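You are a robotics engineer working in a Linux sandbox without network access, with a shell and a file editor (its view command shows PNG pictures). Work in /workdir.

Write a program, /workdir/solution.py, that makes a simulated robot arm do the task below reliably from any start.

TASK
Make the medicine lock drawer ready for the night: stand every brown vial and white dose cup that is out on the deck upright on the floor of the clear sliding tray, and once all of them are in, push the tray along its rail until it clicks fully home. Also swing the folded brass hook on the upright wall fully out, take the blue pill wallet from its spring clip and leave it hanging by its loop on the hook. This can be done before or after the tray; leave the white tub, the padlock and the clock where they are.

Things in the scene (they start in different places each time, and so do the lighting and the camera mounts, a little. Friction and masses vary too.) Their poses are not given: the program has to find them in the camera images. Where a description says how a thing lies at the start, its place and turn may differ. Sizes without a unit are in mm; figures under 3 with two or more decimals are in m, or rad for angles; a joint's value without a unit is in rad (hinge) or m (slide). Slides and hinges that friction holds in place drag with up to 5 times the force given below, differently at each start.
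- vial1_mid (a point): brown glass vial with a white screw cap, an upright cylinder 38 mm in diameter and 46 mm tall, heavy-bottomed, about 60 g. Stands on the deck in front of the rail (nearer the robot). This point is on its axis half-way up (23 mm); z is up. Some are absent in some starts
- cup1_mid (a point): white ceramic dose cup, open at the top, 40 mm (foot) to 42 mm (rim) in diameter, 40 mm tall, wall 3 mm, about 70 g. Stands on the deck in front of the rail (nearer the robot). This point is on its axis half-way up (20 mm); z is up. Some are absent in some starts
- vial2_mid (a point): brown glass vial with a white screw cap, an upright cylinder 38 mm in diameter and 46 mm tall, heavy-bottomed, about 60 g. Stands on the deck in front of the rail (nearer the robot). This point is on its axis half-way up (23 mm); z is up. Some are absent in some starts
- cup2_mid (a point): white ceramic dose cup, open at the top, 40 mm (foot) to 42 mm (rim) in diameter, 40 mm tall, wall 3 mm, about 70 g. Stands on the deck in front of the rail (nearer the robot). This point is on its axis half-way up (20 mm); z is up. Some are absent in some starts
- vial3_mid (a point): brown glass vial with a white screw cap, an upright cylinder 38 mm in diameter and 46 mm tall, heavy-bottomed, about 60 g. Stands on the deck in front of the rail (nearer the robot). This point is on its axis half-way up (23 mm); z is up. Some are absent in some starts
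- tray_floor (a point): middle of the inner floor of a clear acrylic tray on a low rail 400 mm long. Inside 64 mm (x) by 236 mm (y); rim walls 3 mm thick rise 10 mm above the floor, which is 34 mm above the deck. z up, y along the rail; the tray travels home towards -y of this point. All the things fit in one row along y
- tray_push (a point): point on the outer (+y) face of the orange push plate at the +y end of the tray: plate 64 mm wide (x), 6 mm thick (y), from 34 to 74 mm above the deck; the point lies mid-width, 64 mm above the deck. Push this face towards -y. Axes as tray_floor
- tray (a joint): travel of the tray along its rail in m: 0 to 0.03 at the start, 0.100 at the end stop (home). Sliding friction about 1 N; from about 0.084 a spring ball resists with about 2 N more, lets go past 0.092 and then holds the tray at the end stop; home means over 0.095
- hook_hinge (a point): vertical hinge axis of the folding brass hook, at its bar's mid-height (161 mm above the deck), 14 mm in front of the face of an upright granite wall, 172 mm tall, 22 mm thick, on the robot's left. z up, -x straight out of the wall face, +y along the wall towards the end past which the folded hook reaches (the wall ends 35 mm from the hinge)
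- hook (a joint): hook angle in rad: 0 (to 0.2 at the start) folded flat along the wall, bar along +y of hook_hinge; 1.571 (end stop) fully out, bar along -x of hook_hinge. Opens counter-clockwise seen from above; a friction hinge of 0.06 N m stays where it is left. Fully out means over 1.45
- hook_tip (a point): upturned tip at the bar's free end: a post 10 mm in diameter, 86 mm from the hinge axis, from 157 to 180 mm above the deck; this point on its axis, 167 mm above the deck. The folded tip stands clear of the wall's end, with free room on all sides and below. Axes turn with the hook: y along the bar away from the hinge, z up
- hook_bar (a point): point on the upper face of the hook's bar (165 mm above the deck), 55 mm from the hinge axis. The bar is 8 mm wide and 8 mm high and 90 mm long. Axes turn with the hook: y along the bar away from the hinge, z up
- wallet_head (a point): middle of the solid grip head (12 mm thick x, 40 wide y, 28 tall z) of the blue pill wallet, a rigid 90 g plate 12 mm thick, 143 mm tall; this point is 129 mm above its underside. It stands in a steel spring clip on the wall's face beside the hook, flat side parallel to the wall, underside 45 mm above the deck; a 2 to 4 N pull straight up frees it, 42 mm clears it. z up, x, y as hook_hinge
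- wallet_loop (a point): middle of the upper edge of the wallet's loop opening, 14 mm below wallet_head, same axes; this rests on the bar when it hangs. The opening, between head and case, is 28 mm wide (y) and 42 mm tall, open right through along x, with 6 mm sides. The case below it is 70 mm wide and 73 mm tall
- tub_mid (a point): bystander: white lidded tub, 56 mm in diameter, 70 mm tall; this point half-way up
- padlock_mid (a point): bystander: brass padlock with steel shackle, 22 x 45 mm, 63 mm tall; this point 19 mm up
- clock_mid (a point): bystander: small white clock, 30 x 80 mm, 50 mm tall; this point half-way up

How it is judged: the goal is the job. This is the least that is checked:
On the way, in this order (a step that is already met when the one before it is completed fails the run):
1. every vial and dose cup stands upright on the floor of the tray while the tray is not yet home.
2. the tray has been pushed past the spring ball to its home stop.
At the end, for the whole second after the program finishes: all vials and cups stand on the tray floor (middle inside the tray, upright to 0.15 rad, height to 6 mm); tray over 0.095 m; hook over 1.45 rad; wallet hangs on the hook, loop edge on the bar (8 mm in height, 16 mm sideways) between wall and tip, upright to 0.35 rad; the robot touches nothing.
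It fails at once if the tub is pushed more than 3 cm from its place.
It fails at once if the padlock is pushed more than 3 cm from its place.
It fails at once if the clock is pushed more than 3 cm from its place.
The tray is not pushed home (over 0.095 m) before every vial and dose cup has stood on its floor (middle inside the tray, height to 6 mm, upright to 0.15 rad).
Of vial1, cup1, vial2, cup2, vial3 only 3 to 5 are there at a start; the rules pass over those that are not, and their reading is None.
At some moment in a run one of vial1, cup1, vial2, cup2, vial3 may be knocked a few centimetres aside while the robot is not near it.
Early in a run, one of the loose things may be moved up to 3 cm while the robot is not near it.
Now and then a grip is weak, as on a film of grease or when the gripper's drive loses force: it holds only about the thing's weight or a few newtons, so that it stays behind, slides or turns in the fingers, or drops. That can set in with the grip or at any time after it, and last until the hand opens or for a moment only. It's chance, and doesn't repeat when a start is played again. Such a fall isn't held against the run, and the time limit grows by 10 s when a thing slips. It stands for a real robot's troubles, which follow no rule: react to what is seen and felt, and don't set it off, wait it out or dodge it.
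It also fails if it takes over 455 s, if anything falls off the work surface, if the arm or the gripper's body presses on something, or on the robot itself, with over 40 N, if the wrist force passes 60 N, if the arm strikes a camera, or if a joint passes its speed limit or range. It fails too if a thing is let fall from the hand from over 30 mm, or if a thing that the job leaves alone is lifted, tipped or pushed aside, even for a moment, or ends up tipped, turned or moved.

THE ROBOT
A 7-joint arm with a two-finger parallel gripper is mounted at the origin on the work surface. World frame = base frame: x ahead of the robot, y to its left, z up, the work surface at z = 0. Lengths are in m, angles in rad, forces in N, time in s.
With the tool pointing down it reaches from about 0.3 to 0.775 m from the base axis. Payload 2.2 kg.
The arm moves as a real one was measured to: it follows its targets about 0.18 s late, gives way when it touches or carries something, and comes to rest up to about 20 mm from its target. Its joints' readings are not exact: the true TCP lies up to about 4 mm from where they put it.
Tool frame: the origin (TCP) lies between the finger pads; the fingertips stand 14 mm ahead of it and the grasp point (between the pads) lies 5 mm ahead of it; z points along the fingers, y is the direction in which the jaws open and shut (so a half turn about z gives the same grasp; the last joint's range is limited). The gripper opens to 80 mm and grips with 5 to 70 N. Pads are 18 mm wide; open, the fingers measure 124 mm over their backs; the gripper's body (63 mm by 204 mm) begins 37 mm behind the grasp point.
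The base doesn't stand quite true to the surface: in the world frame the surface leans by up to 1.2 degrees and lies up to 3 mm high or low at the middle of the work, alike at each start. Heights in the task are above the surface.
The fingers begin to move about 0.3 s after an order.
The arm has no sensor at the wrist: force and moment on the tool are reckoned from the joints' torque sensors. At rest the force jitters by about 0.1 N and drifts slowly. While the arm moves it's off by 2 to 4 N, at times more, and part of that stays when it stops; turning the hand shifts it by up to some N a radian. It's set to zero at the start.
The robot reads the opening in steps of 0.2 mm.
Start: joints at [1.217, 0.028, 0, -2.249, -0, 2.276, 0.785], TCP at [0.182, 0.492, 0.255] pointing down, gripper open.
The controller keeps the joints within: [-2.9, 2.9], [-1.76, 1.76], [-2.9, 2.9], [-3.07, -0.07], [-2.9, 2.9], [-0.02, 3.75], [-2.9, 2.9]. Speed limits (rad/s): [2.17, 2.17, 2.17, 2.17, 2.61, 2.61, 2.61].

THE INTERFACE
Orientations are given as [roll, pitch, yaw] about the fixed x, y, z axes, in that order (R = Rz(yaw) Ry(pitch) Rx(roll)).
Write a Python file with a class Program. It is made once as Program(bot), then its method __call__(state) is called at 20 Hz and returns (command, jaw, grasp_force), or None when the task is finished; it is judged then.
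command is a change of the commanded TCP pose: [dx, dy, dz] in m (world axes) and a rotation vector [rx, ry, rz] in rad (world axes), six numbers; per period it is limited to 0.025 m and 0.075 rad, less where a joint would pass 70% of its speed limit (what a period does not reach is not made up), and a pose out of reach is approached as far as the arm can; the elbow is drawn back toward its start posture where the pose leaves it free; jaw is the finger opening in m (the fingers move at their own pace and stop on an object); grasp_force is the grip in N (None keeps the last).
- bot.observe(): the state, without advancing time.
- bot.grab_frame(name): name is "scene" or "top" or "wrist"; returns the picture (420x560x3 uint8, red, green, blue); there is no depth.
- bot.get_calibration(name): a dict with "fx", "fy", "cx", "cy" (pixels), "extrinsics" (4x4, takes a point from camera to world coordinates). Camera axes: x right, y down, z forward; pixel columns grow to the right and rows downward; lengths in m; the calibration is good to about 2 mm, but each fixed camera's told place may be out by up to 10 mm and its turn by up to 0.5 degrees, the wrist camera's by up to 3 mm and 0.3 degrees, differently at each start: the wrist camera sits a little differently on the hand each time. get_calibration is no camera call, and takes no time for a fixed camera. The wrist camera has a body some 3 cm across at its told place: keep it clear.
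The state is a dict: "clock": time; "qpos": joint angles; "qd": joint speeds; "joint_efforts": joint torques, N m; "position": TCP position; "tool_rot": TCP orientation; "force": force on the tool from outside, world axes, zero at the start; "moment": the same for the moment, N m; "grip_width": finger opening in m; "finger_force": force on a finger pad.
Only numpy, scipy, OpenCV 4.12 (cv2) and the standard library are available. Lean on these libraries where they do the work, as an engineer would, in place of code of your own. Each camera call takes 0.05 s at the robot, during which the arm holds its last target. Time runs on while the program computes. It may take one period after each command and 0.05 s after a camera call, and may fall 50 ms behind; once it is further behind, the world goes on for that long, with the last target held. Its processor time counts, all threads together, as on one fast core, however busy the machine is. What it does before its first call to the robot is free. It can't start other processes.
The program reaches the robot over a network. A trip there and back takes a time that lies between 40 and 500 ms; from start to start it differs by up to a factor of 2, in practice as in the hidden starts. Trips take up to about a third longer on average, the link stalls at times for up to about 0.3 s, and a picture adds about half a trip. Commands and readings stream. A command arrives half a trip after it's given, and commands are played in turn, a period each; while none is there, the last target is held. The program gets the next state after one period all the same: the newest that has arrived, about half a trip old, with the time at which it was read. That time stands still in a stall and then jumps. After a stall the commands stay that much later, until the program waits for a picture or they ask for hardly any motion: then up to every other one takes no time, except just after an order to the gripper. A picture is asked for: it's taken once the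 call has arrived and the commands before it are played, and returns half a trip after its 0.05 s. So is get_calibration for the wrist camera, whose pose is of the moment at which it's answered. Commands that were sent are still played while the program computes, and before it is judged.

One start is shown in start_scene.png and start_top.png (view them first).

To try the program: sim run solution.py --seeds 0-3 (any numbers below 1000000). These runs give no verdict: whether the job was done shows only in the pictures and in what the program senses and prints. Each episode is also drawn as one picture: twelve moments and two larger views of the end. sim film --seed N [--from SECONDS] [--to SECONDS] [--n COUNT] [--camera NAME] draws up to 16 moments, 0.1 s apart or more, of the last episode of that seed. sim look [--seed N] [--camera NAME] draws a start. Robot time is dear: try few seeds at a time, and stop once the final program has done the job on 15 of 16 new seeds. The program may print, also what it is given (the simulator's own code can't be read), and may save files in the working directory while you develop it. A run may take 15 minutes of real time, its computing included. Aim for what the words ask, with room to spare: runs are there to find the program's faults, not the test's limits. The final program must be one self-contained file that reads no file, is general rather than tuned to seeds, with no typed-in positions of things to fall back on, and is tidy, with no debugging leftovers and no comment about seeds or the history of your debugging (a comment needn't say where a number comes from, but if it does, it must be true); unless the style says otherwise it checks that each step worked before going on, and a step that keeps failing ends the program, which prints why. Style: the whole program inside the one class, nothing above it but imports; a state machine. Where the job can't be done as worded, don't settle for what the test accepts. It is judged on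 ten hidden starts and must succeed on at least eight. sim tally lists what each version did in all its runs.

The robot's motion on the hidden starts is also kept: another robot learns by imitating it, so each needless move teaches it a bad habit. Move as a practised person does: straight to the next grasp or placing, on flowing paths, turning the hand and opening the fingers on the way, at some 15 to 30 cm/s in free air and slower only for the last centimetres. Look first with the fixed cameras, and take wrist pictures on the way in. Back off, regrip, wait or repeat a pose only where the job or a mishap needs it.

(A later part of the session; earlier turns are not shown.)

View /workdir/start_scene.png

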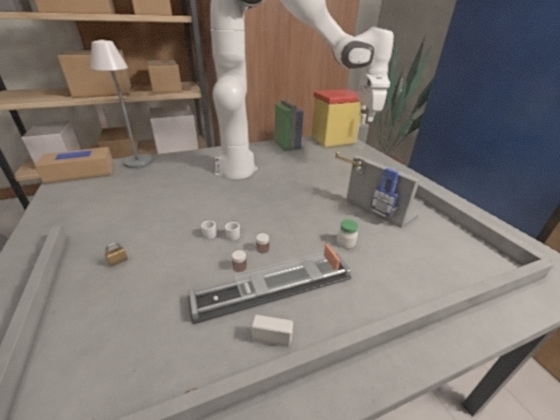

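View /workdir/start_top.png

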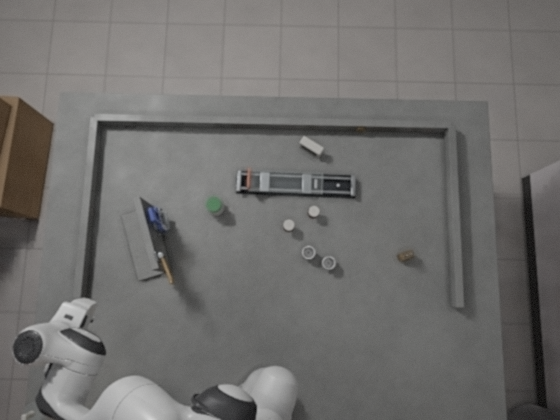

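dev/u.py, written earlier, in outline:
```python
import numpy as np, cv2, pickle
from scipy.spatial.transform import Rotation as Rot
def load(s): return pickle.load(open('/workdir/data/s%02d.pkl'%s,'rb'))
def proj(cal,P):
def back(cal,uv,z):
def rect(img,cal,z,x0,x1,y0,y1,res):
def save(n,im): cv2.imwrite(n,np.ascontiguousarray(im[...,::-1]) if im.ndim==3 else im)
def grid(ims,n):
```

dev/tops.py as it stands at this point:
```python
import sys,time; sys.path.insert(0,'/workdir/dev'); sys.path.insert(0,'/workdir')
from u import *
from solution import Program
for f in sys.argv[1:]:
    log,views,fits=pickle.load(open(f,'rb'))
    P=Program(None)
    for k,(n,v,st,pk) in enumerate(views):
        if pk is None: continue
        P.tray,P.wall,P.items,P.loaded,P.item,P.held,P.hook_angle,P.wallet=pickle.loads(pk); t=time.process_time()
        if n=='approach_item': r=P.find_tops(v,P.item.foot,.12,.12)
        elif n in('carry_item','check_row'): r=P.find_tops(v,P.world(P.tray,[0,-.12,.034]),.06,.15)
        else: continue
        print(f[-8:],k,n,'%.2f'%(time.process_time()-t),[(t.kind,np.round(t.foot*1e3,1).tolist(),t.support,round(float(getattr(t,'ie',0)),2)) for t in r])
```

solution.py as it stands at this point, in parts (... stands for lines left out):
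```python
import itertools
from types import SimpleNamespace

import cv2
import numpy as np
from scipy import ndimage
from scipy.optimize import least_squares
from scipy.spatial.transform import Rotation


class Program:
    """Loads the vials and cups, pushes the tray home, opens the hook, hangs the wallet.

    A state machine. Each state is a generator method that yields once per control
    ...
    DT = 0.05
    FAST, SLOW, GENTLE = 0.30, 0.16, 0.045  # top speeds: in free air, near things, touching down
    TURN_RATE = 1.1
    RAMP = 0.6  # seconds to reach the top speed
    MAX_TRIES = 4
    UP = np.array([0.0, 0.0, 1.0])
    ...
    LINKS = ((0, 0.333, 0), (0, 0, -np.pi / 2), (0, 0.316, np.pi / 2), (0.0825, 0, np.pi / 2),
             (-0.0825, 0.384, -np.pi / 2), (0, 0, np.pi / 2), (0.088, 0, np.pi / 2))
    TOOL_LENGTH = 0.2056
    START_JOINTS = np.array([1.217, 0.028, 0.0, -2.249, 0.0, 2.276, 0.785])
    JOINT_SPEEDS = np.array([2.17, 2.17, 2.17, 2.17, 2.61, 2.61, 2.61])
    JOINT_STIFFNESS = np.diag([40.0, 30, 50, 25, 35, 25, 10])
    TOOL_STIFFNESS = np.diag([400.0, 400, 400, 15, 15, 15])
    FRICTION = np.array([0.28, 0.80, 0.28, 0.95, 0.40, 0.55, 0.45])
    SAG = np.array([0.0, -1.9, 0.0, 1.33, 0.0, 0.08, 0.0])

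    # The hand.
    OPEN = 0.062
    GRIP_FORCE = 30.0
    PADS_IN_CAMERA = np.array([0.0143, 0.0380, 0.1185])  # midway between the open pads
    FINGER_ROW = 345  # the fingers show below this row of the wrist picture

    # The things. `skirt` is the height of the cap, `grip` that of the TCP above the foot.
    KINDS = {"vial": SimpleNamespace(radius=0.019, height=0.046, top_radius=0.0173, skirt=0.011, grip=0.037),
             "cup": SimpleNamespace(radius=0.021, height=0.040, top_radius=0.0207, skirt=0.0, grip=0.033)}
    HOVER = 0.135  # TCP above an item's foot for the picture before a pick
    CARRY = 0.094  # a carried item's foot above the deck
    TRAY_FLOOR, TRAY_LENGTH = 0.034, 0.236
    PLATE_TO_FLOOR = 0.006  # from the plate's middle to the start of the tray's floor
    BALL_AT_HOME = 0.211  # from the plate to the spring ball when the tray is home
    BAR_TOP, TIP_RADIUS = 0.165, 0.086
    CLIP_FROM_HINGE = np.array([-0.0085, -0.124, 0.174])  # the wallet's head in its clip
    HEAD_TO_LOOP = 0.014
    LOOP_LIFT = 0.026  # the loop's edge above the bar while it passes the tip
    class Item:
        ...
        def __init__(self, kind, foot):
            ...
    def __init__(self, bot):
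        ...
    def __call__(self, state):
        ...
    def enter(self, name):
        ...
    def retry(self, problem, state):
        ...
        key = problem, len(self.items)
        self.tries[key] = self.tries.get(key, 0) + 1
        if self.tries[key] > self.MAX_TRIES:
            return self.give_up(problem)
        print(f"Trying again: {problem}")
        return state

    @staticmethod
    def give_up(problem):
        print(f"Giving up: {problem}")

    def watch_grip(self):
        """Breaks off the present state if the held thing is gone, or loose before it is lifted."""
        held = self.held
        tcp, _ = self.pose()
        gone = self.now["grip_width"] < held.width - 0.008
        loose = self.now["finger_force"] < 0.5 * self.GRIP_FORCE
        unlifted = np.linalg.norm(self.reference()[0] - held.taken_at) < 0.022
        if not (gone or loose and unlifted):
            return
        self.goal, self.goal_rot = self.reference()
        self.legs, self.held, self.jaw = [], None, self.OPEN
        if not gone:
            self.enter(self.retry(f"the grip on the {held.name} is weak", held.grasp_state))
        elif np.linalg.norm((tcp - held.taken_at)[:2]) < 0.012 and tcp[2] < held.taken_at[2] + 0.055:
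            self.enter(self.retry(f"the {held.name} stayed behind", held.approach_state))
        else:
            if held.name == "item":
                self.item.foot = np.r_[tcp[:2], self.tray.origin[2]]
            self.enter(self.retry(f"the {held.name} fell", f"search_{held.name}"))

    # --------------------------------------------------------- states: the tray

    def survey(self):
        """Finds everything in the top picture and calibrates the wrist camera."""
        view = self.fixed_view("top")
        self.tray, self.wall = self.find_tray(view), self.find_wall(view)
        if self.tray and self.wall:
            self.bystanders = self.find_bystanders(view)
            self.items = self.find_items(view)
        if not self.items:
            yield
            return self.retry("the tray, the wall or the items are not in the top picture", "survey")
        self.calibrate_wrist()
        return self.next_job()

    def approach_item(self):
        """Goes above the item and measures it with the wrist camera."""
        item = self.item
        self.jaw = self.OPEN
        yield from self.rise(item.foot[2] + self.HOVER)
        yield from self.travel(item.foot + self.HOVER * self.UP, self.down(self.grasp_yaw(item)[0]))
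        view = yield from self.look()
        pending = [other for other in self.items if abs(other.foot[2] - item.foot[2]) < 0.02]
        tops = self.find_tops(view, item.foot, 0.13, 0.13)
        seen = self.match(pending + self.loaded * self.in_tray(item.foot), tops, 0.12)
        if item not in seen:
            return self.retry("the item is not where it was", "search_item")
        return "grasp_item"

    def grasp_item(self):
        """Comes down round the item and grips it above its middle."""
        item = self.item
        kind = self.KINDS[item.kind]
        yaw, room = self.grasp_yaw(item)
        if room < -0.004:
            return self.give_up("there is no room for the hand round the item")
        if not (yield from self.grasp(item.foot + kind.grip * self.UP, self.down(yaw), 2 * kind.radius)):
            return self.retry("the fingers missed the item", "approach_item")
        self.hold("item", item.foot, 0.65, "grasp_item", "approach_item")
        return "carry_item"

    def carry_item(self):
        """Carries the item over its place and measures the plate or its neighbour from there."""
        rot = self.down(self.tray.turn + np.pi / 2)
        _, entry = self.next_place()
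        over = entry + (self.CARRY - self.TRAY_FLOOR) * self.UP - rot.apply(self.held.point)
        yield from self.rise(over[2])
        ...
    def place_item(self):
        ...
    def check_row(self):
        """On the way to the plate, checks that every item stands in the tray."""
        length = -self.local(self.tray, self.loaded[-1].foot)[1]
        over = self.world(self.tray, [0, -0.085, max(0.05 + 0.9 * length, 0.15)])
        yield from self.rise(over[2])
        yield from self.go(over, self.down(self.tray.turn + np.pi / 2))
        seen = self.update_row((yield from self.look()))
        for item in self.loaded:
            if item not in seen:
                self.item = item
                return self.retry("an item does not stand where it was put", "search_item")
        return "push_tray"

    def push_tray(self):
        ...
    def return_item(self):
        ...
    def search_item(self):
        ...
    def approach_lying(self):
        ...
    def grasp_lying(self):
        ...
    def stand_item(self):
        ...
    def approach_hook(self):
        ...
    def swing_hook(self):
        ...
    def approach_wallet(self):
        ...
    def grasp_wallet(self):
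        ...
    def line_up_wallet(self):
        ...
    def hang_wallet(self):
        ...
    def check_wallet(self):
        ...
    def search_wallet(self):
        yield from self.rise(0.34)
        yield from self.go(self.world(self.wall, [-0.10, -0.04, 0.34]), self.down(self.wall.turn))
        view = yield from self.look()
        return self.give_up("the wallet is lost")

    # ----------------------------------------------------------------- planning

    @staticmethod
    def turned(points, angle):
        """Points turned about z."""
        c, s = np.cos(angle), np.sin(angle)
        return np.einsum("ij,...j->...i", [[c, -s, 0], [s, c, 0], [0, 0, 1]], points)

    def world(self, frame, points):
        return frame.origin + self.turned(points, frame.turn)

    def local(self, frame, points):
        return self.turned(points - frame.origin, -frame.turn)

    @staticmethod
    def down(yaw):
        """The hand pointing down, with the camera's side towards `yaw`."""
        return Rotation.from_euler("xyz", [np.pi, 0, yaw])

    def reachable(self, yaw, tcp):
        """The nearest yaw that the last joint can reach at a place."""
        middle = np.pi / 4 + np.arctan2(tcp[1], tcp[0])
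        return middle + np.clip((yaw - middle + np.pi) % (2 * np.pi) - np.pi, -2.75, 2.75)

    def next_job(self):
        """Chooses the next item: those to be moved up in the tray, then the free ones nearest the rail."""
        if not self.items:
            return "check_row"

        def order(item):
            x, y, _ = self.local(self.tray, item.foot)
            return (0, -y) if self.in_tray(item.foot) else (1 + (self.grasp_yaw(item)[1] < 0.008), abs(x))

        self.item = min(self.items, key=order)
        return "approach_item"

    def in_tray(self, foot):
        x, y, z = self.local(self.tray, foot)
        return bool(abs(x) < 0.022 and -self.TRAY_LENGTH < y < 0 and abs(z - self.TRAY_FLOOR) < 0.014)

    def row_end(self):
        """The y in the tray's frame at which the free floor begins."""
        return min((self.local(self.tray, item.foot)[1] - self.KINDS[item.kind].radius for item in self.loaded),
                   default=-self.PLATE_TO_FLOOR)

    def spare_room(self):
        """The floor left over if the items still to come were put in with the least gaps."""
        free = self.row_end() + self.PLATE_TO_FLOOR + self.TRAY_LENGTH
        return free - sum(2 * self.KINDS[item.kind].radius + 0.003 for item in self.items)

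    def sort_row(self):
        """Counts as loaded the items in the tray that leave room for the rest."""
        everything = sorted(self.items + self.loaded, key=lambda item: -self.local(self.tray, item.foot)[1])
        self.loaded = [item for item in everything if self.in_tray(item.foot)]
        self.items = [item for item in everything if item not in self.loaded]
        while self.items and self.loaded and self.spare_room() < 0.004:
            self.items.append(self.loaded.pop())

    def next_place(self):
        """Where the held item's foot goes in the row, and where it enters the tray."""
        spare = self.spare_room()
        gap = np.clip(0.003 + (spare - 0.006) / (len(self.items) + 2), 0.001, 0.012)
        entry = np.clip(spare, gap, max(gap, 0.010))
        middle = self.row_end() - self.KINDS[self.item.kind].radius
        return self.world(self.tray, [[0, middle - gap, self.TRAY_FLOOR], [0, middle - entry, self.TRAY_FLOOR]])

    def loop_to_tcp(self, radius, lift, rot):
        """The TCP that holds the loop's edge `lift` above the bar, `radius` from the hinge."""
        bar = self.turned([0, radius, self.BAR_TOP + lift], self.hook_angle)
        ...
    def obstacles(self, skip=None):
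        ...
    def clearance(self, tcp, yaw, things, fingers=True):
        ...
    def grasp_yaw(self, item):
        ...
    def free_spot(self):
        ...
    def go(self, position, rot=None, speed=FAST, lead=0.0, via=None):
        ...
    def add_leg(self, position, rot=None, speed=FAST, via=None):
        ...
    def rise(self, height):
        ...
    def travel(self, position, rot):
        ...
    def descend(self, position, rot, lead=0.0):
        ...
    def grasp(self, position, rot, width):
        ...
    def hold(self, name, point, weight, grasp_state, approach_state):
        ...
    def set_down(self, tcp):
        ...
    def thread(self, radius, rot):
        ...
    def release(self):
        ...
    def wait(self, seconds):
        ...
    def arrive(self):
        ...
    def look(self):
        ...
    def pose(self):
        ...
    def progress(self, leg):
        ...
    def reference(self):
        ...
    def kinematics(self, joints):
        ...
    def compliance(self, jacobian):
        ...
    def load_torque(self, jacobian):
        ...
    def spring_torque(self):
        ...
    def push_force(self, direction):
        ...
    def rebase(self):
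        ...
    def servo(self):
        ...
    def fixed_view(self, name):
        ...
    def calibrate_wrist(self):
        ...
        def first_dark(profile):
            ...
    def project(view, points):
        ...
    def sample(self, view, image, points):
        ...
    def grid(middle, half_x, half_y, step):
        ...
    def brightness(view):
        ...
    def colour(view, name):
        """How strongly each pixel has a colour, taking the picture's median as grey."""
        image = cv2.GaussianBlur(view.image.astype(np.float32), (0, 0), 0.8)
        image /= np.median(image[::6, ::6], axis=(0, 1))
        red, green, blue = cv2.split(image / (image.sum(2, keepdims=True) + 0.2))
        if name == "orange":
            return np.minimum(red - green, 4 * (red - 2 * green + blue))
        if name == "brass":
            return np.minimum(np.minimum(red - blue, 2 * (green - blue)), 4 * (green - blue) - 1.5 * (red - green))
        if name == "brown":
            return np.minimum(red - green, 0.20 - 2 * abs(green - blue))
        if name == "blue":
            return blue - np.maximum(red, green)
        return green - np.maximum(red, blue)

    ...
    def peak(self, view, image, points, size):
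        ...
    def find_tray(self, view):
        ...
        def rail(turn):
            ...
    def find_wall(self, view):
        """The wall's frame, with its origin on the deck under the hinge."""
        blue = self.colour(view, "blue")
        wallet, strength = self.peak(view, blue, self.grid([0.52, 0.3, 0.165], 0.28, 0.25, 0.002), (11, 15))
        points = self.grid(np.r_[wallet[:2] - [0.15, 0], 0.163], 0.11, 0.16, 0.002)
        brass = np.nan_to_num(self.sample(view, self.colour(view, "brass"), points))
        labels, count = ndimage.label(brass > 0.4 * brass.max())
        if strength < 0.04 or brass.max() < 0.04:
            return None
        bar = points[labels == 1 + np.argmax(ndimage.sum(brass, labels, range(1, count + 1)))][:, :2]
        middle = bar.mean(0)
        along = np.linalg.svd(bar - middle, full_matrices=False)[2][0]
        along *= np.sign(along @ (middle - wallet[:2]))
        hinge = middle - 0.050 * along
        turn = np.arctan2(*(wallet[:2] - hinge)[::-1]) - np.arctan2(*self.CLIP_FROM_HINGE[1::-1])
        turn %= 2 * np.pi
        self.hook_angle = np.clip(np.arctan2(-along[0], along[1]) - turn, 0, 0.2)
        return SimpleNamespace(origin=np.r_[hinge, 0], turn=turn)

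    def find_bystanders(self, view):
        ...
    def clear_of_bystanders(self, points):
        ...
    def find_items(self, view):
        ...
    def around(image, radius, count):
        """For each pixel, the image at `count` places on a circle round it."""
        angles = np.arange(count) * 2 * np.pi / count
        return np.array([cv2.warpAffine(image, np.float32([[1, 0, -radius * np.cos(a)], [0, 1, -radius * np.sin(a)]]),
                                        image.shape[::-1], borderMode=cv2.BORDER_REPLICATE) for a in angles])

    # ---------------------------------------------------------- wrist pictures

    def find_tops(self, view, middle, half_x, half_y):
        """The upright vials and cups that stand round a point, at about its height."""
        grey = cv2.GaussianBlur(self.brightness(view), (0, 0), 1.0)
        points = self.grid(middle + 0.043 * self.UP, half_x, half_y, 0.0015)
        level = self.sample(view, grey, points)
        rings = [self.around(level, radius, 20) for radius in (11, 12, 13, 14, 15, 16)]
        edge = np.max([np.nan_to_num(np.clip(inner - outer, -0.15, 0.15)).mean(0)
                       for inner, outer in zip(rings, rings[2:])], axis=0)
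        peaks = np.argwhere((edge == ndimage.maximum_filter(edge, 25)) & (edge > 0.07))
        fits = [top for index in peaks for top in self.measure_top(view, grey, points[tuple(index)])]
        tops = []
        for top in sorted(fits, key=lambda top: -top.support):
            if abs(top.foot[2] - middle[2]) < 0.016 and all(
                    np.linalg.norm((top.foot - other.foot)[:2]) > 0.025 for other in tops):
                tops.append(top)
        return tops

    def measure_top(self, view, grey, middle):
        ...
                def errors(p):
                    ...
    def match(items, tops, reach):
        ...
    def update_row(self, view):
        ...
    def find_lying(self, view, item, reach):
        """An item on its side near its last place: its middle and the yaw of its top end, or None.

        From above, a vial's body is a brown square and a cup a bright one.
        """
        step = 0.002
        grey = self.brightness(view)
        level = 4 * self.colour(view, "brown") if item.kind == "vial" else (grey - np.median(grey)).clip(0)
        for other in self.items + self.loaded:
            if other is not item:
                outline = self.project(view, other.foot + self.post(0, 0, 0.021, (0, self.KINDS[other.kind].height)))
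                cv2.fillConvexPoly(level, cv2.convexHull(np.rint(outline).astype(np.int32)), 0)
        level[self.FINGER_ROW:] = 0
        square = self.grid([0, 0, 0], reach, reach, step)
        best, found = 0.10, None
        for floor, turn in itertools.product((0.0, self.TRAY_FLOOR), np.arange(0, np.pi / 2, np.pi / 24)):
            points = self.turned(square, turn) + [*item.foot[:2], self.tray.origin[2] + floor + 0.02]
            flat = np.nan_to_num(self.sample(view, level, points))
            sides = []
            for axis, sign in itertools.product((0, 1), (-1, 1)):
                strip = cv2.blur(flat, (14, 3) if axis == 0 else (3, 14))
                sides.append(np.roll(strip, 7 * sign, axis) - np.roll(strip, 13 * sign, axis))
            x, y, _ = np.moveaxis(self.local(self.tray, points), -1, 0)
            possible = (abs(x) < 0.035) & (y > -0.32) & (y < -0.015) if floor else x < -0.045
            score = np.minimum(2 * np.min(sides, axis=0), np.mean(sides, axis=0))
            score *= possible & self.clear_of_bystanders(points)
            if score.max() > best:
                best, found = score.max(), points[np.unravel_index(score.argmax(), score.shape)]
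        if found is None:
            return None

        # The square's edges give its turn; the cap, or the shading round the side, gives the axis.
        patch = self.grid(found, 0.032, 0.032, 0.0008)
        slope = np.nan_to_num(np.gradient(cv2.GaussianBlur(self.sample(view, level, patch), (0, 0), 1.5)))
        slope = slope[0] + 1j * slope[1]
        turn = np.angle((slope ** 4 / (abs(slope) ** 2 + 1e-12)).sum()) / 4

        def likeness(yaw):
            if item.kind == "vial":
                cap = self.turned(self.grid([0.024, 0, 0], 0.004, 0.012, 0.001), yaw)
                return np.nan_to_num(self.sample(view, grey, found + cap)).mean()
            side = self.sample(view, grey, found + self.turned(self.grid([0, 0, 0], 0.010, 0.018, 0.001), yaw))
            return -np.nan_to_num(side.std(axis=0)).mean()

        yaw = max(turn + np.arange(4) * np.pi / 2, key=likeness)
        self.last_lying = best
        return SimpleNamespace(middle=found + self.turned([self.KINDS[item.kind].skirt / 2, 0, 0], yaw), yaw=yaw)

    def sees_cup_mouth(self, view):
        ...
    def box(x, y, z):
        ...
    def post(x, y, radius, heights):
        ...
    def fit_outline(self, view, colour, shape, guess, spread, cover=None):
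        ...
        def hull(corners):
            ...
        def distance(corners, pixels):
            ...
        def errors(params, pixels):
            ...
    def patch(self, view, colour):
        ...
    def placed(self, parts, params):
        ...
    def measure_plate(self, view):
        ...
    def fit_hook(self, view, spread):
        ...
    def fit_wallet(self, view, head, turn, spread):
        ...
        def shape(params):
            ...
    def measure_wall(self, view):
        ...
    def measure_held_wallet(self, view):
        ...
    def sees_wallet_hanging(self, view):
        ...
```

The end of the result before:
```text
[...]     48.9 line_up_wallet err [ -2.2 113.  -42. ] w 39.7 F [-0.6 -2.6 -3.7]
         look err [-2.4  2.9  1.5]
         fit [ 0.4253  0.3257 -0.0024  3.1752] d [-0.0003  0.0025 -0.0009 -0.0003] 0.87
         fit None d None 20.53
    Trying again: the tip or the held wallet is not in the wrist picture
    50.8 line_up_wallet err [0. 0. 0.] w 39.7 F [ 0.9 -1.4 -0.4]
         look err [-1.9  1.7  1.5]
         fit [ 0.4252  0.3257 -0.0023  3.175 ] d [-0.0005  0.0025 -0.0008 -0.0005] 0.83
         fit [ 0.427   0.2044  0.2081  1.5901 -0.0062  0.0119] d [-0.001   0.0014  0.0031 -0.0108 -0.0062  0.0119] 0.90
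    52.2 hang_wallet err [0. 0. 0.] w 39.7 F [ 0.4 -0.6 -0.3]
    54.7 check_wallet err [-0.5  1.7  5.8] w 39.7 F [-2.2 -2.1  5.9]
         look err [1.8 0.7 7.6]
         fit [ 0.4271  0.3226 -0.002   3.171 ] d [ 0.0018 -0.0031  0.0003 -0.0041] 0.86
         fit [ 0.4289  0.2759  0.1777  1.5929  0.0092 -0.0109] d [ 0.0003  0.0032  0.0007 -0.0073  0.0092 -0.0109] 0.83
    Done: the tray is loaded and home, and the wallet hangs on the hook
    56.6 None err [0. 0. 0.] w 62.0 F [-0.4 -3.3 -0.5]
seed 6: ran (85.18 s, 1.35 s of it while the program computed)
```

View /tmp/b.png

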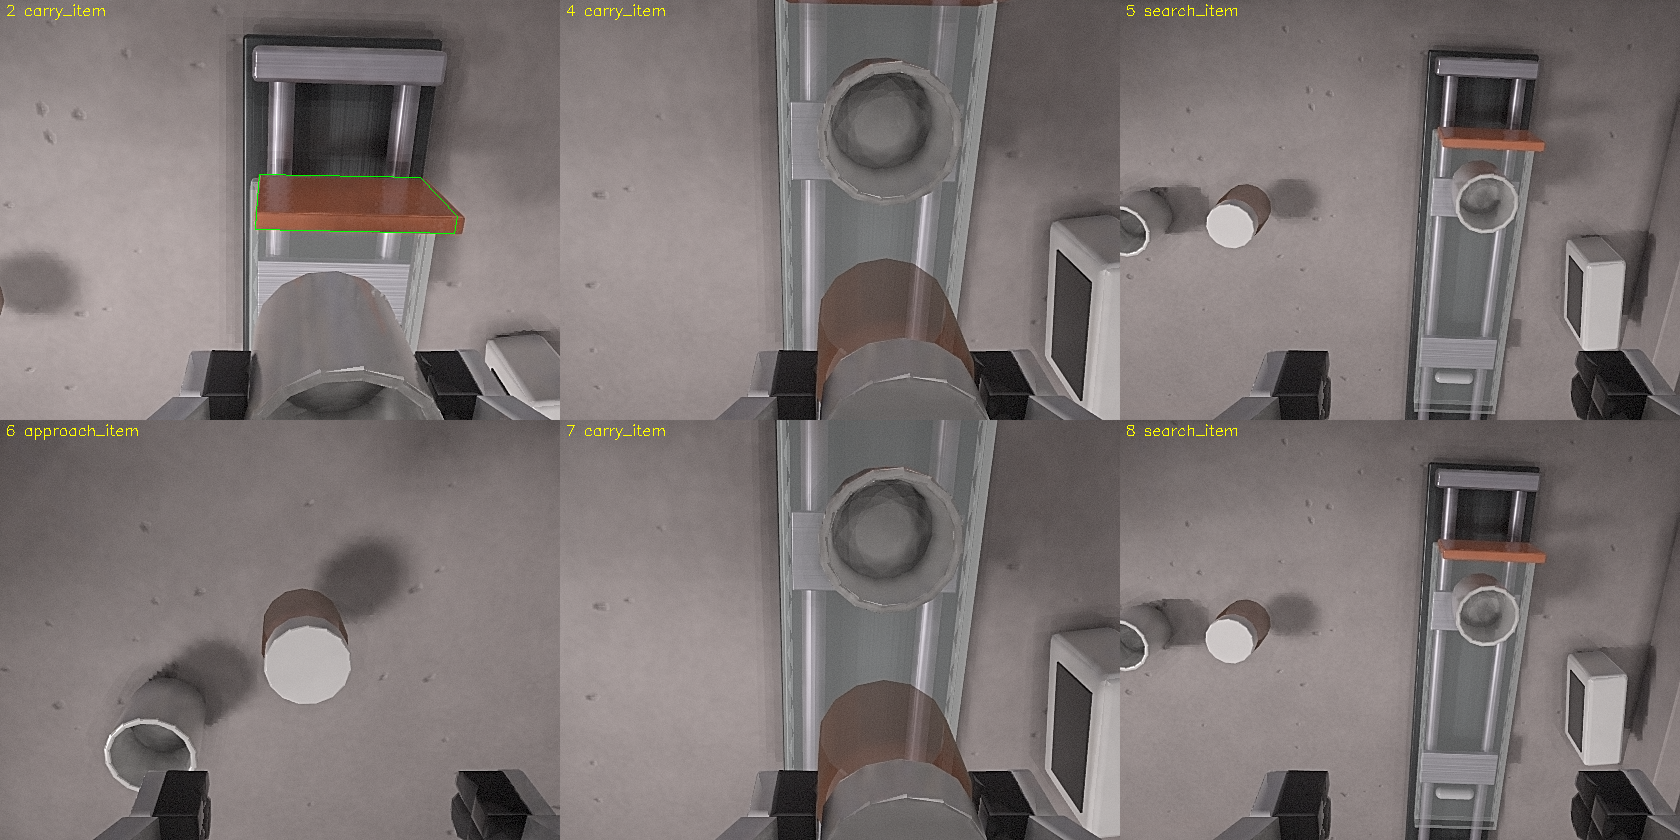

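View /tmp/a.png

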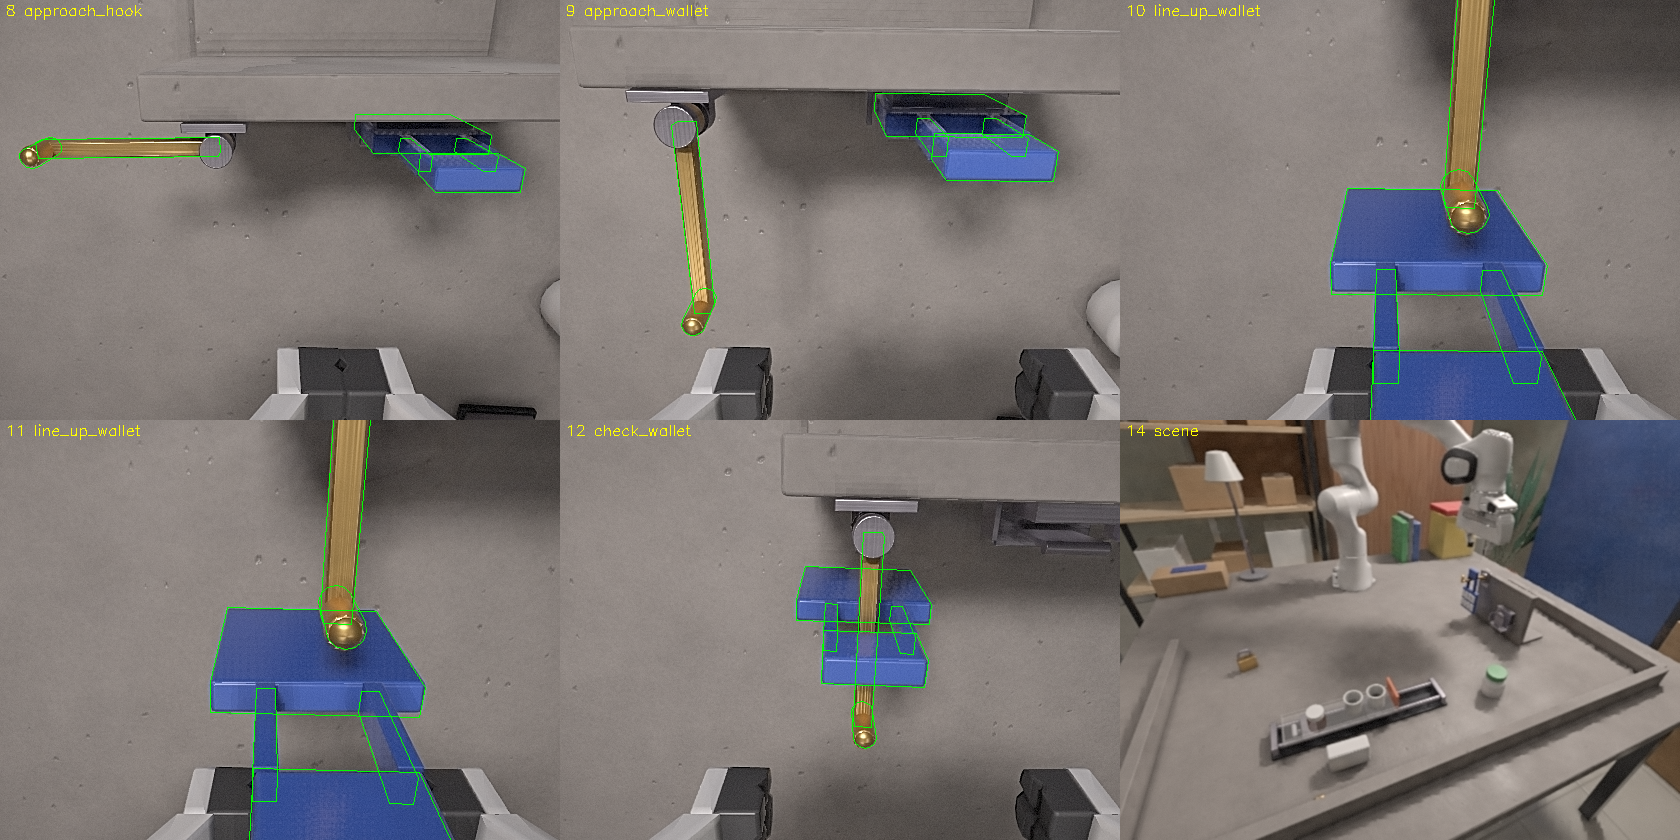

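```bash
cd /workdir; for s in 4 5 6 7; do cp data/r$s.pkl data/b$s.pkl; done; cp solution.py dev/v2.py; python3 - <<'E'
s=open('solution.py').read()
a=s.index("    def find_tops("); b=s.index("    @staticmethod\n    def match")
s=s[:a]+'''    @staticmethod
    def edge_field(image):
        """Each pixel's edge as (strength, cos, sin of twice its normal's angle), over all colours.

        The strength grows only slowly with contrast, so a white rim in shadow still counts.
        """
        smooth = cv2.GaussianBlur(image.astype(np.float32), (0, 0), 1.0)
        dx, dy = (cv2.Sobel(smooth, -1, *order, scale=0.125) for order in ((1, 0), (0, 1)))
        total = np.ones((1, 3), np.float32)
        field = cv2.merge([cv2.transform(part, total) for part in (dx * dx + dy * dy, dx * dx - dy * dy, 2 * dx * dy)])
        energy = field[..., :1] + 1e-3
        return field / energy * np.log1p(energy / 6.0) ** 0.7

    def find_tops(self, view, middle, half_x, half_y):
        """The upright vials and cups that stand round a point, at about its height."""
        step = 0.001
        points = self.grid(middle + 0.043 * self.UP, half_x, half_y, step)
        level = self.sample(view, cv2.GaussianBlur(view.image.astype(np.float32), (0, 0), 1.0), points)
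        field = np.nan_to_num(self.edge_field(level))
        offset = np.add(*np.meshgrid(np.arange(-24, 25), 1j * np.arange(-24, 25))) + 1e-6
        ring = (abs(abs(offset) * step - 0.0185) < 0.003) * (offset / abs(offset)) ** 2
        votes = cv2.filter2D(field[..., 1], -1, ring.real) + cv2.filter2D(field[..., 2], -1, ring.imag)
        votes /= abs(ring).sum()
        peaks = np.argwhere((votes == ndimage.maximum_filter(votes, 9)) & (votes > 0.3))
        peaks = sorted(map(tuple, peaks), key=lambda index: -votes[index])[:12]

        field = self.edge_field(view.image)
        fits = [self.fit_top(view, field, points[index], name) for index in peaks for name in self.KINDS]
        self.all_fits = fits
        tops = []
        for top in sorted(fits, key=lambda top: -top.score):
            if top.score > self.TS and abs(top.foot[2] - middle[2]) < 0.014 and all(
                    np.linalg.norm((top.foot - other.foot)[:2]) > 0.033 for other in tops):
                tops.append(top)
        return tops
    TS = 0.5

    def fit_top(self, view, field, middle, name):
        """Fits the circles of an item's top to the edges; their apparent size gives the height."""
        kind = self.KINDS[name]
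        sight = (middle - view.eye) / (middle - view.eye)[2]
        top = middle + sight * (kind.height - 0.043)
        angles = np.arange(48) * 2 * np.pi / 48
        rays = np.c_[np.cos(angles), np.sin(angles), 0 * angles]
        outline, normals = [], []
        for radius, drop in kind.circles:
            shown = rays[(rays @ (view.eye - top) > radius) | (drop == 0)]  # lower ones show only their near side
            outline.append(radius * shown - drop * self.UP)
            normals.append(shown)
        outline, normals = np.vstack(outline), np.vstack(normals)
        along = self.project(view, top + outline + 1e-4 * np.cross(self.UP, normals)) - self.project(view, top + outline)
        doubled = 2 * np.arctan2(along[:, 0], -along[:, 1])
        for step, rise in ((0.001, 0.004), (0.0004, 0.002), (0.0002, 0.0008)):
            x, y, z = np.mgrid[-3:4, -3:4, -3:4].reshape(3, -1, 1)
            trials = top + step * (x * [1, 0, 0] + y * [0, 1, 0]) + rise * z * sight
            edges = np.nan_to_num(self.sample(view, field, trials[:, None] + outline))
            fit = edges[..., 1] * np.cos(doubled) + edges[..., 2] * np.sin(doubled)
            best = fit.mean(1).argmax()
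            top = trials[best]
        return SimpleNamespace(kind=name, foot=top - kind.height * self.UP, score=np.mean(fit[best] > 0.5), raw=fit[best].mean())

'''+s[b:]
a=s.index("    # The things. `skirt`"); b=s.index("    HOVER =")
s=s[:a]+'''    # The things. `grip` is the TCP's height above the foot; `circles` are the edges
    # that show from above, as (radius, depth below the top).
    KINDS = {"vial": SimpleNamespace(radius=0.019, height=0.046, grip=0.037,
                                     circles=((0.0173, 0), (0.0173, 0.011), (0.0188, 0.046))),
             "cup": SimpleNamespace(radius=0.021, height=0.040, grip=0.033, circles=((0.0207, 0), (0.0177, 0)))}
'''+s[b:]
s=s.replace("self.KINDS[item.kind].skirt / 2","0.005 * (item.kind == \"vial\")").replace("from scipy.optimize import least_squares\n","")
s=s.replace("return blue - np.maximum(red, green)","return 0.6 * (blue - np.maximum(red, green))").replace("strength < 0.04 or","strength < 0.025 or")
open('solution.py','w').write(s)
E
cat > dev/tops.py <<'E'
import sys,time; sys.path.insert(0,'/workdir/dev'); sys.path.insert(0,'/workdir')
from u import *
import solution, v2
from solution import Program
import __main__
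class U(pickle.Unpickler):
    def find_class(s,m,n): return Program.Item if n.endswith('Item') else super().find_class(m,n)
import io
loads=lambda b:U(io.BytesIO(b)).load()
if __name__=='__main__':
  for f in sys.argv[1:]:
    log,views,fits=pickle.load(open(f,'rb'))
    P=Program(None); O=v2.Program(None)
    for k,(n,v,st,pk) in enumerate(views):
        if pk is None: continue
        P.tray,P.wall,P.items,P.loaded,P.item,P.held,P.hook_angle,P.wallet=loads(pk); t=time.process_time()
        if n=='approach_item': a=(v,P.item.foot,.13,.13)
        elif n in('carry_item','check_row','search_item'): a=(v,P.world(P.tray,[0,-.12,.034]),.06,.15)
        else: continue
        r=P.find_tops(*a); t=time.process_time()-t; o=O.find_tops(*a); out=[]
        for x in r:
            m=[y for y in o if np.linalg.norm(y.foot-x.foot)<.02]
            alt=max([y.score for y in P.all_fits if y.kind!=x.kind and np.linalg.norm((y.foot-x.foot)[:2])<.02]+[0])
            out.append('%s %.2f/%.2f %s'%(x.kind,x.score,alt,(np.round((x.foot-m[0].foot)*1e3,1) if m[0].kind==x.kind else 'KIND') if m else 'NEW%s'%np.round(x.foot*1e3)))
        out+=['LOST %s%s'%(y.kind,np.round(y.foot*1e3)) for y in o if not any(np.linalg.norm(y.foot-x.foot)<.02 for x in r)]
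        junk=max([y.score for y in P.all_fits if all(np.linalg.norm((y.foot-x.foot)[:2])>.033 for x in r)]+[0])
        print(f[-6:-4],k,n[:5],'%.2fs j%.2f'%(t,junk),' | '.join(out))
E
python3 dev/tops.py data/a0.pkl data/b[4567].pkl
```

```text
a0 1 appro 0.44s j0.43 cup 1.00/0.87 [-0.4  0.8  1.6] | vial 1.00/0.57 [-0.3 -1.3 -1.3]
a0 2 carry 0.39s j0.44 vial 0.51/0.51 NEW[689.  87.  31.] | LOST vial[679.  94.  48.]
a0 3 appro 0.45s j0.56 cup 1.00/0.87 [-0.1  0.9  1.5] | vial 1.00/0.67 [-0.4 -0.1 -1.1] | vial 0.89/0.48 [-1.8 -3.4 -3.8] | cup 0.54/0.52 NEW[ 497. -198.  -14.]
a0 4 carry 0.39s j0.43 cup 1.00/0.94 [-0.1  0.2  1.1]
a0 5 appro 0.39s j0.56 vial 0.99/0.73 [ 0.2 -0.7 -1.3]
a0 6 carry 0.41s j0.36 cup 0.98/0.89 [-0.1  0.1  0.6] | vial 0.54/0.58 NEW[692. -69.  18.] | vial 0.52/0.41 NEW[686.  41.  46.]
a0 7 appro 0.34s j0.46 vial 1.00/0.79 [ 0.2 -0.6 -1.1]
a0 8 carry 0.40s j0.50 vial 0.96/0.58 [0.  0.1 0.3] | cup 0.60/0.56 NEW[ 696. -101.   44.]
a0 9 appro 0.45s j0.49 vial 0.99/0.75 [ 0.1 -0.4 -0.9]
a0 10 appro 0.38s j0.60 vial 0.98/0.68 [-0.  -0.3 -0.6]
a0 11 carry 0.39s j0.46 vial 0.98/0.65 [ 0.1 -0.1 -0.2] | cup 0.57/0.49 NEW[ 692. -139.   22.] | vial 0.54/0.39 [-0.1  0.1  0.9]
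a0 12 check 0.37s j0.44 cup 1.00/0.99 [-0.1  0.2  2.2] | cup 1.00/0.89 [-0.2  0.6  1.3] | vial 0.88/0.85 [-0.  -0.1 -0.1] | vial 0.79/0.70 [0.  0.6 0.4] | vial 0.63/0.55 [ 0.2 -1.2 -1.9]
b4 1 appro 0.44s j0.80 cup 1.00/0.90 [0.8 0.5 2.6] | vial 1.00/0.58 [0.  0.1 0.1] | cup 0.97/0.89 [-0.4  0.9  1.7]
b4 2 carry 0.38s j0.55 vial 0.64/0.58 NEW[698.  65.  32.]
b4 3 appro 0.40s j0.65 cup 1.00/0.80 [1.2 1.4 2.2] | vial 1.00/0.67 [-0.2 -1.  -1.9] | cup 0.60/0.52 NEW[480. -29.  -8.]
b4 4 carry 0.28s j0.49 vial 0.87/0.69 NEW[705.  -7.  36.]
b4 5 searc 0.31s j0.27 cup 0.99/0.87 [-0.6  1.1  2.4] | cup 0.84/0.70 NEW[ 693. -167.   34.] | cup 0.71/0.69 NEW[697.  50.  36.] | cup 0.57/0.44 NEW[694. -97.  40.] | vial 0.53/0.53 NEW[695. -46.  37.]
b4 6 appro 0.35s j0.73 vial 1.00/0.66 [-0.3 -0.9 -1.4] | cup 0.77/0.63 [0.9 1.  1.4] | cup 0.65/0.56 NEW[484. -30. -11.]
b4 7 carry 0.35s j0.47 vial 0.84/0.78 NEW[706.  -7.  30.]
b4 8 searc 0.29s j0.77 cup 0.99/0.88 [-0.4  0.8  2.2] | cup 0.85/0.56 NEW[ 694. -167.   33.] | cup 0.53/0.52 NEW[695. -46.  42.]
b4 9 appro 0.38s j0.64 vial 1.00/0.64 NEW[525. -40.  -2.] | cup 0.78/0.67 [1.3 1.1 1.9] | cup 0.65/0.48 NEW[484. -29.  -8.]
b4 10 searc 0.35s j0.46 cup 0.61/0.51 NEW[ 674. -105.   34.] | vial 0.61/0.51 NEW[681.  47.  16.] | cup 0.60/0.55 NEW[ 680. -174.   24.] | vial 0.51/0.53 NEW[676. -12.  18.]
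b4 11 appro 0.42s j0.36 vial 1.00/0.69 [-0.3 -0.7 -1.2] | cup 0.79/0.67 [1.3 1.  2.1] | cup 0.66/0.57 NEW[484. -30. -10.] | cup 0.57/0.50 NEW[558. -26.  -7.]
b4 12 carry 0.39s j0.50 vial 0.87/0.71 NEW[706.  -7.  30.]
b4 13 searc 0.34s j0.77 cup 0.99/0.90 [-0.6  1.1  2.5] | cup 0.83/0.72 NEW[ 694. -171.   29.] | cup 0.55/0.41 NEW[694. -99.  39.]
b4 14 appro 0.40s j0.71 vial 1.00/0.68 [-0.3 -0.7 -1. ] | cup 0.76/0.64 [1.4 1.2 2.2] | cup 0.64/0.50 NEW[484. -30. -10.]
b4 15 carry 0.33s j0.48 cup 0.75/0.89 NEW[706.  -8.  34.]
b4 16 searc 0.31s j0.26 cup 0.99/0.85 [-0.6  1.   2.6] | cup 0.82/0.71 NEW[ 694. -165.   36.] | vial 0.69/0.74 NEW[698.  60.  34.] | cup 0.58/0.43 NEW[ 697. -108.   28.] | vial 0.51/0.53 NEW[694. -45.  39.]
b4 17 appro 0.42s j0.37 vial 1.00/0.69 [-0.3 -0.8 -1.4] | cup 0.81/0.65 [1.3 1.2 2. ] | cup 0.67/0.54 NEW[485. -29.  -4.] | vial 0.59/0.72 NEW[562. -27. -13.]
b4 18 carry 0.34s j0.45 cup 0.61/0.89 NEW[707.  -8.  22.] | cup 0.51/0.47 NEW[700. -80.  16.]
b5 1 appro 0.31s j0.41 cup 1.00/0.93 [-0.3  0.8  1.6]
b5 2 carry 0.35s j0.45 cup 0.66/0.63 NEW[689.  -6.  32.] | vial 0.52/0.41 NEW[687. -61.  48.]
b5 3 appro 0.32s j0.47 cup 1.00/0.84 [-0.1  0.7  1.5]
b5 4 carry 0.36s j0.45 cup 1.00/0.86 [-0.1 -0.1  0.7] | cup 0.51/0.40 NEW[ 690. -109.   22.]
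b5 5 appro 0.44s j0.42 vial 1.00/0.83 [ 0.2 -0.7 -1.5]
b5 6 carry 0.36s j0.48 cup 1.00/0.95 [-0.2  0.1  1.1]
b5 7 check 0.37s j0.48 cup 1.00/0.98 [0.1 0.  0.7] | cup 1.00/0.77 [-0.   0.6  1.1] | vial 0.89/0.65 [-0.   0.7  0.8]
b6 1 appro 0.43s j0.54 cup 1.00/0.82 [-0.6  0.1  1. ] | vial 0.52/0.55 NEW[ 647. -199.    3.]
b6 2 carry 0.38s j0.71 
b6 3 appro 0.43s j0.70 vial 1.00/0.67 [ 0.3 -1.  -1.6] | vial 1.00/0.62 [-0.3 -0.2 -0.7]
b6 4 carry 0.38s j0.48 vial 0.89/0.88 NEW[ 677. -139.   34.] | cup 0.52/0.34 NEW[ 670. -210.   20.]
b6 5 searc 0.35s j0.85 cup 1.00/0.91 [-0.3  0.8  1.8] | vial 0.84/0.80 NEW[673. -82.  42.] | vial 0.57/0.00 NEW[ 654. -289.   42.] | cup 0.54/0.48 NEW[ 667. -181.   33.]
b6 6 appro 0.37s j0.44 vial 1.00/0.71 [ 0.2 -0.8 -1.5]
b6 7 carry 0.35s j0.46 vial 0.86/0.83 NEW[ 677. -139.   29.] | cup 0.53/0.42 NEW[ 669. -217.   20.]
b6 8 searc 0.39s j0.36 cup 1.00/0.90 [-0.4  0.9  2.5] | cup 0.70/0.65 NEW[673. -87.  43.] | vial 0.60/0.00 NEW[ 654. -295.   36.] | cup 0.57/0.49 NEW[ 666. -179.   38.] | cup 0.55/0.44 NEW[ 662. -253.   18.]
b6 9 appro 0.43s j0.39 vial 1.00/0.68 [ 0.2 -0.7 -1.3]
b6 10 carry 0.42s j0.50 vial 0.88/0.81 NEW[ 678. -139.   28.]
b6 11 searc 0.37s j0.55 cup 1.00/0.90 [-0.2  0.6  1.8] | vial 0.75/0.70 NEW[671. -87.  40.] | vial 0.62/0.54 NEW[ 653. -295.   36.] | cup 0.57/0.54 NEW[ 667. -181.   34.]
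b6 12 appro 0.44s j0.52 vial 1.00/0.71 [ 0.4 -1.  -2. ]
b6 13 carry 0.36s j0.49 vial 0.90/0.80 NEW[ 677. -139.   36.]
b6 14 searc 0.29s j0.86 cup 1.00/0.89 [-0.3  0.6  1.6] | vial 0.78/0.69 NEW[671. -86.  40.] | cup 0.61/0.55 NEW[ 667. -183.   30.]
b6 15 appro 0.39s j0.36 vial 1.00/0.66 [ 0.4 -0.7 -1.1]
b6 16 carry 0.39s j0.50 vial 0.91/0.79 NEW[ 676. -139.   37.] | vial 0.52/0.42 NEW[ 716. -132.   22.]
b7 1 appro 0.39s j0.47 cup 1.00/0.84 [-0.1  0.8  1.8]
b7 2 carry 0.35s j0.43 cup 0.62/0.76 NEW[622. -25.  34.]
b7 3 appro 0.38s j0.53 vial 1.00/0.73 [-0.5 -0.7 -1.8] | vial 0.99/0.56 [-0.7 -0.9 -1.2]
b7 4 carry 0.37s j0.46 cup 0.96/0.84 [-0.1  0.1  0.4]
b7 5 appro 0.42s j0.47 cup 1.00/0.90 [0.  0.7 1.3]
b7 6 carry 0.35s j0.50 vial 1.00/0.67 [ 0.  -0.1 -0.1]
b7 7 appro 0.36s j0.40 vial 0.98/0.59 [ 0.  -0.5 -0.8]
b7 8 carry 0.37s j0.41 cup 0.95/0.83 [-0.1  0.1  0.9] | cup 0.59/0.45 NEW[ 612. -249.   24.]
b7 9 check 0.34s j0.50 cup 1.00/0.98 [-0.2  0.2  1.6] | cup 1.00/0.64 [-0.1  0.7  1.1] | vial 1.00/0.86 [ 0.1 -1.  -2.4] | vial 0.82/0.81 [ 0.1 -0.4 -0.6]
```

```bash
cd /workdir; python3 - <<'E'
import sys; sys.path.insert(0,'/workdir/dev')
from u import *
ims=[]
for f,k,x,y in (('b4',4,240,40),('b6',4,240,40),('b4',9,210,150)):
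    log,views,fits=pickle.load(open('/workdir/data/%s.pkl'%f,'rb'))
    im=views[k][1].image[y:y+190,x:x+190]; ims.append(cv2.resize(np.clip((im.astype(float)-70)*2,0,255).astype(np.uint8),None,fx=3,fy=3,interpolation=cv2.INTER_CUBIC))
ims+=[np.dstack([i[...,0]]*3) for i in ims]
save('/tmp/a.png',grid(ims,3))
E
```

View /tmp/a.png

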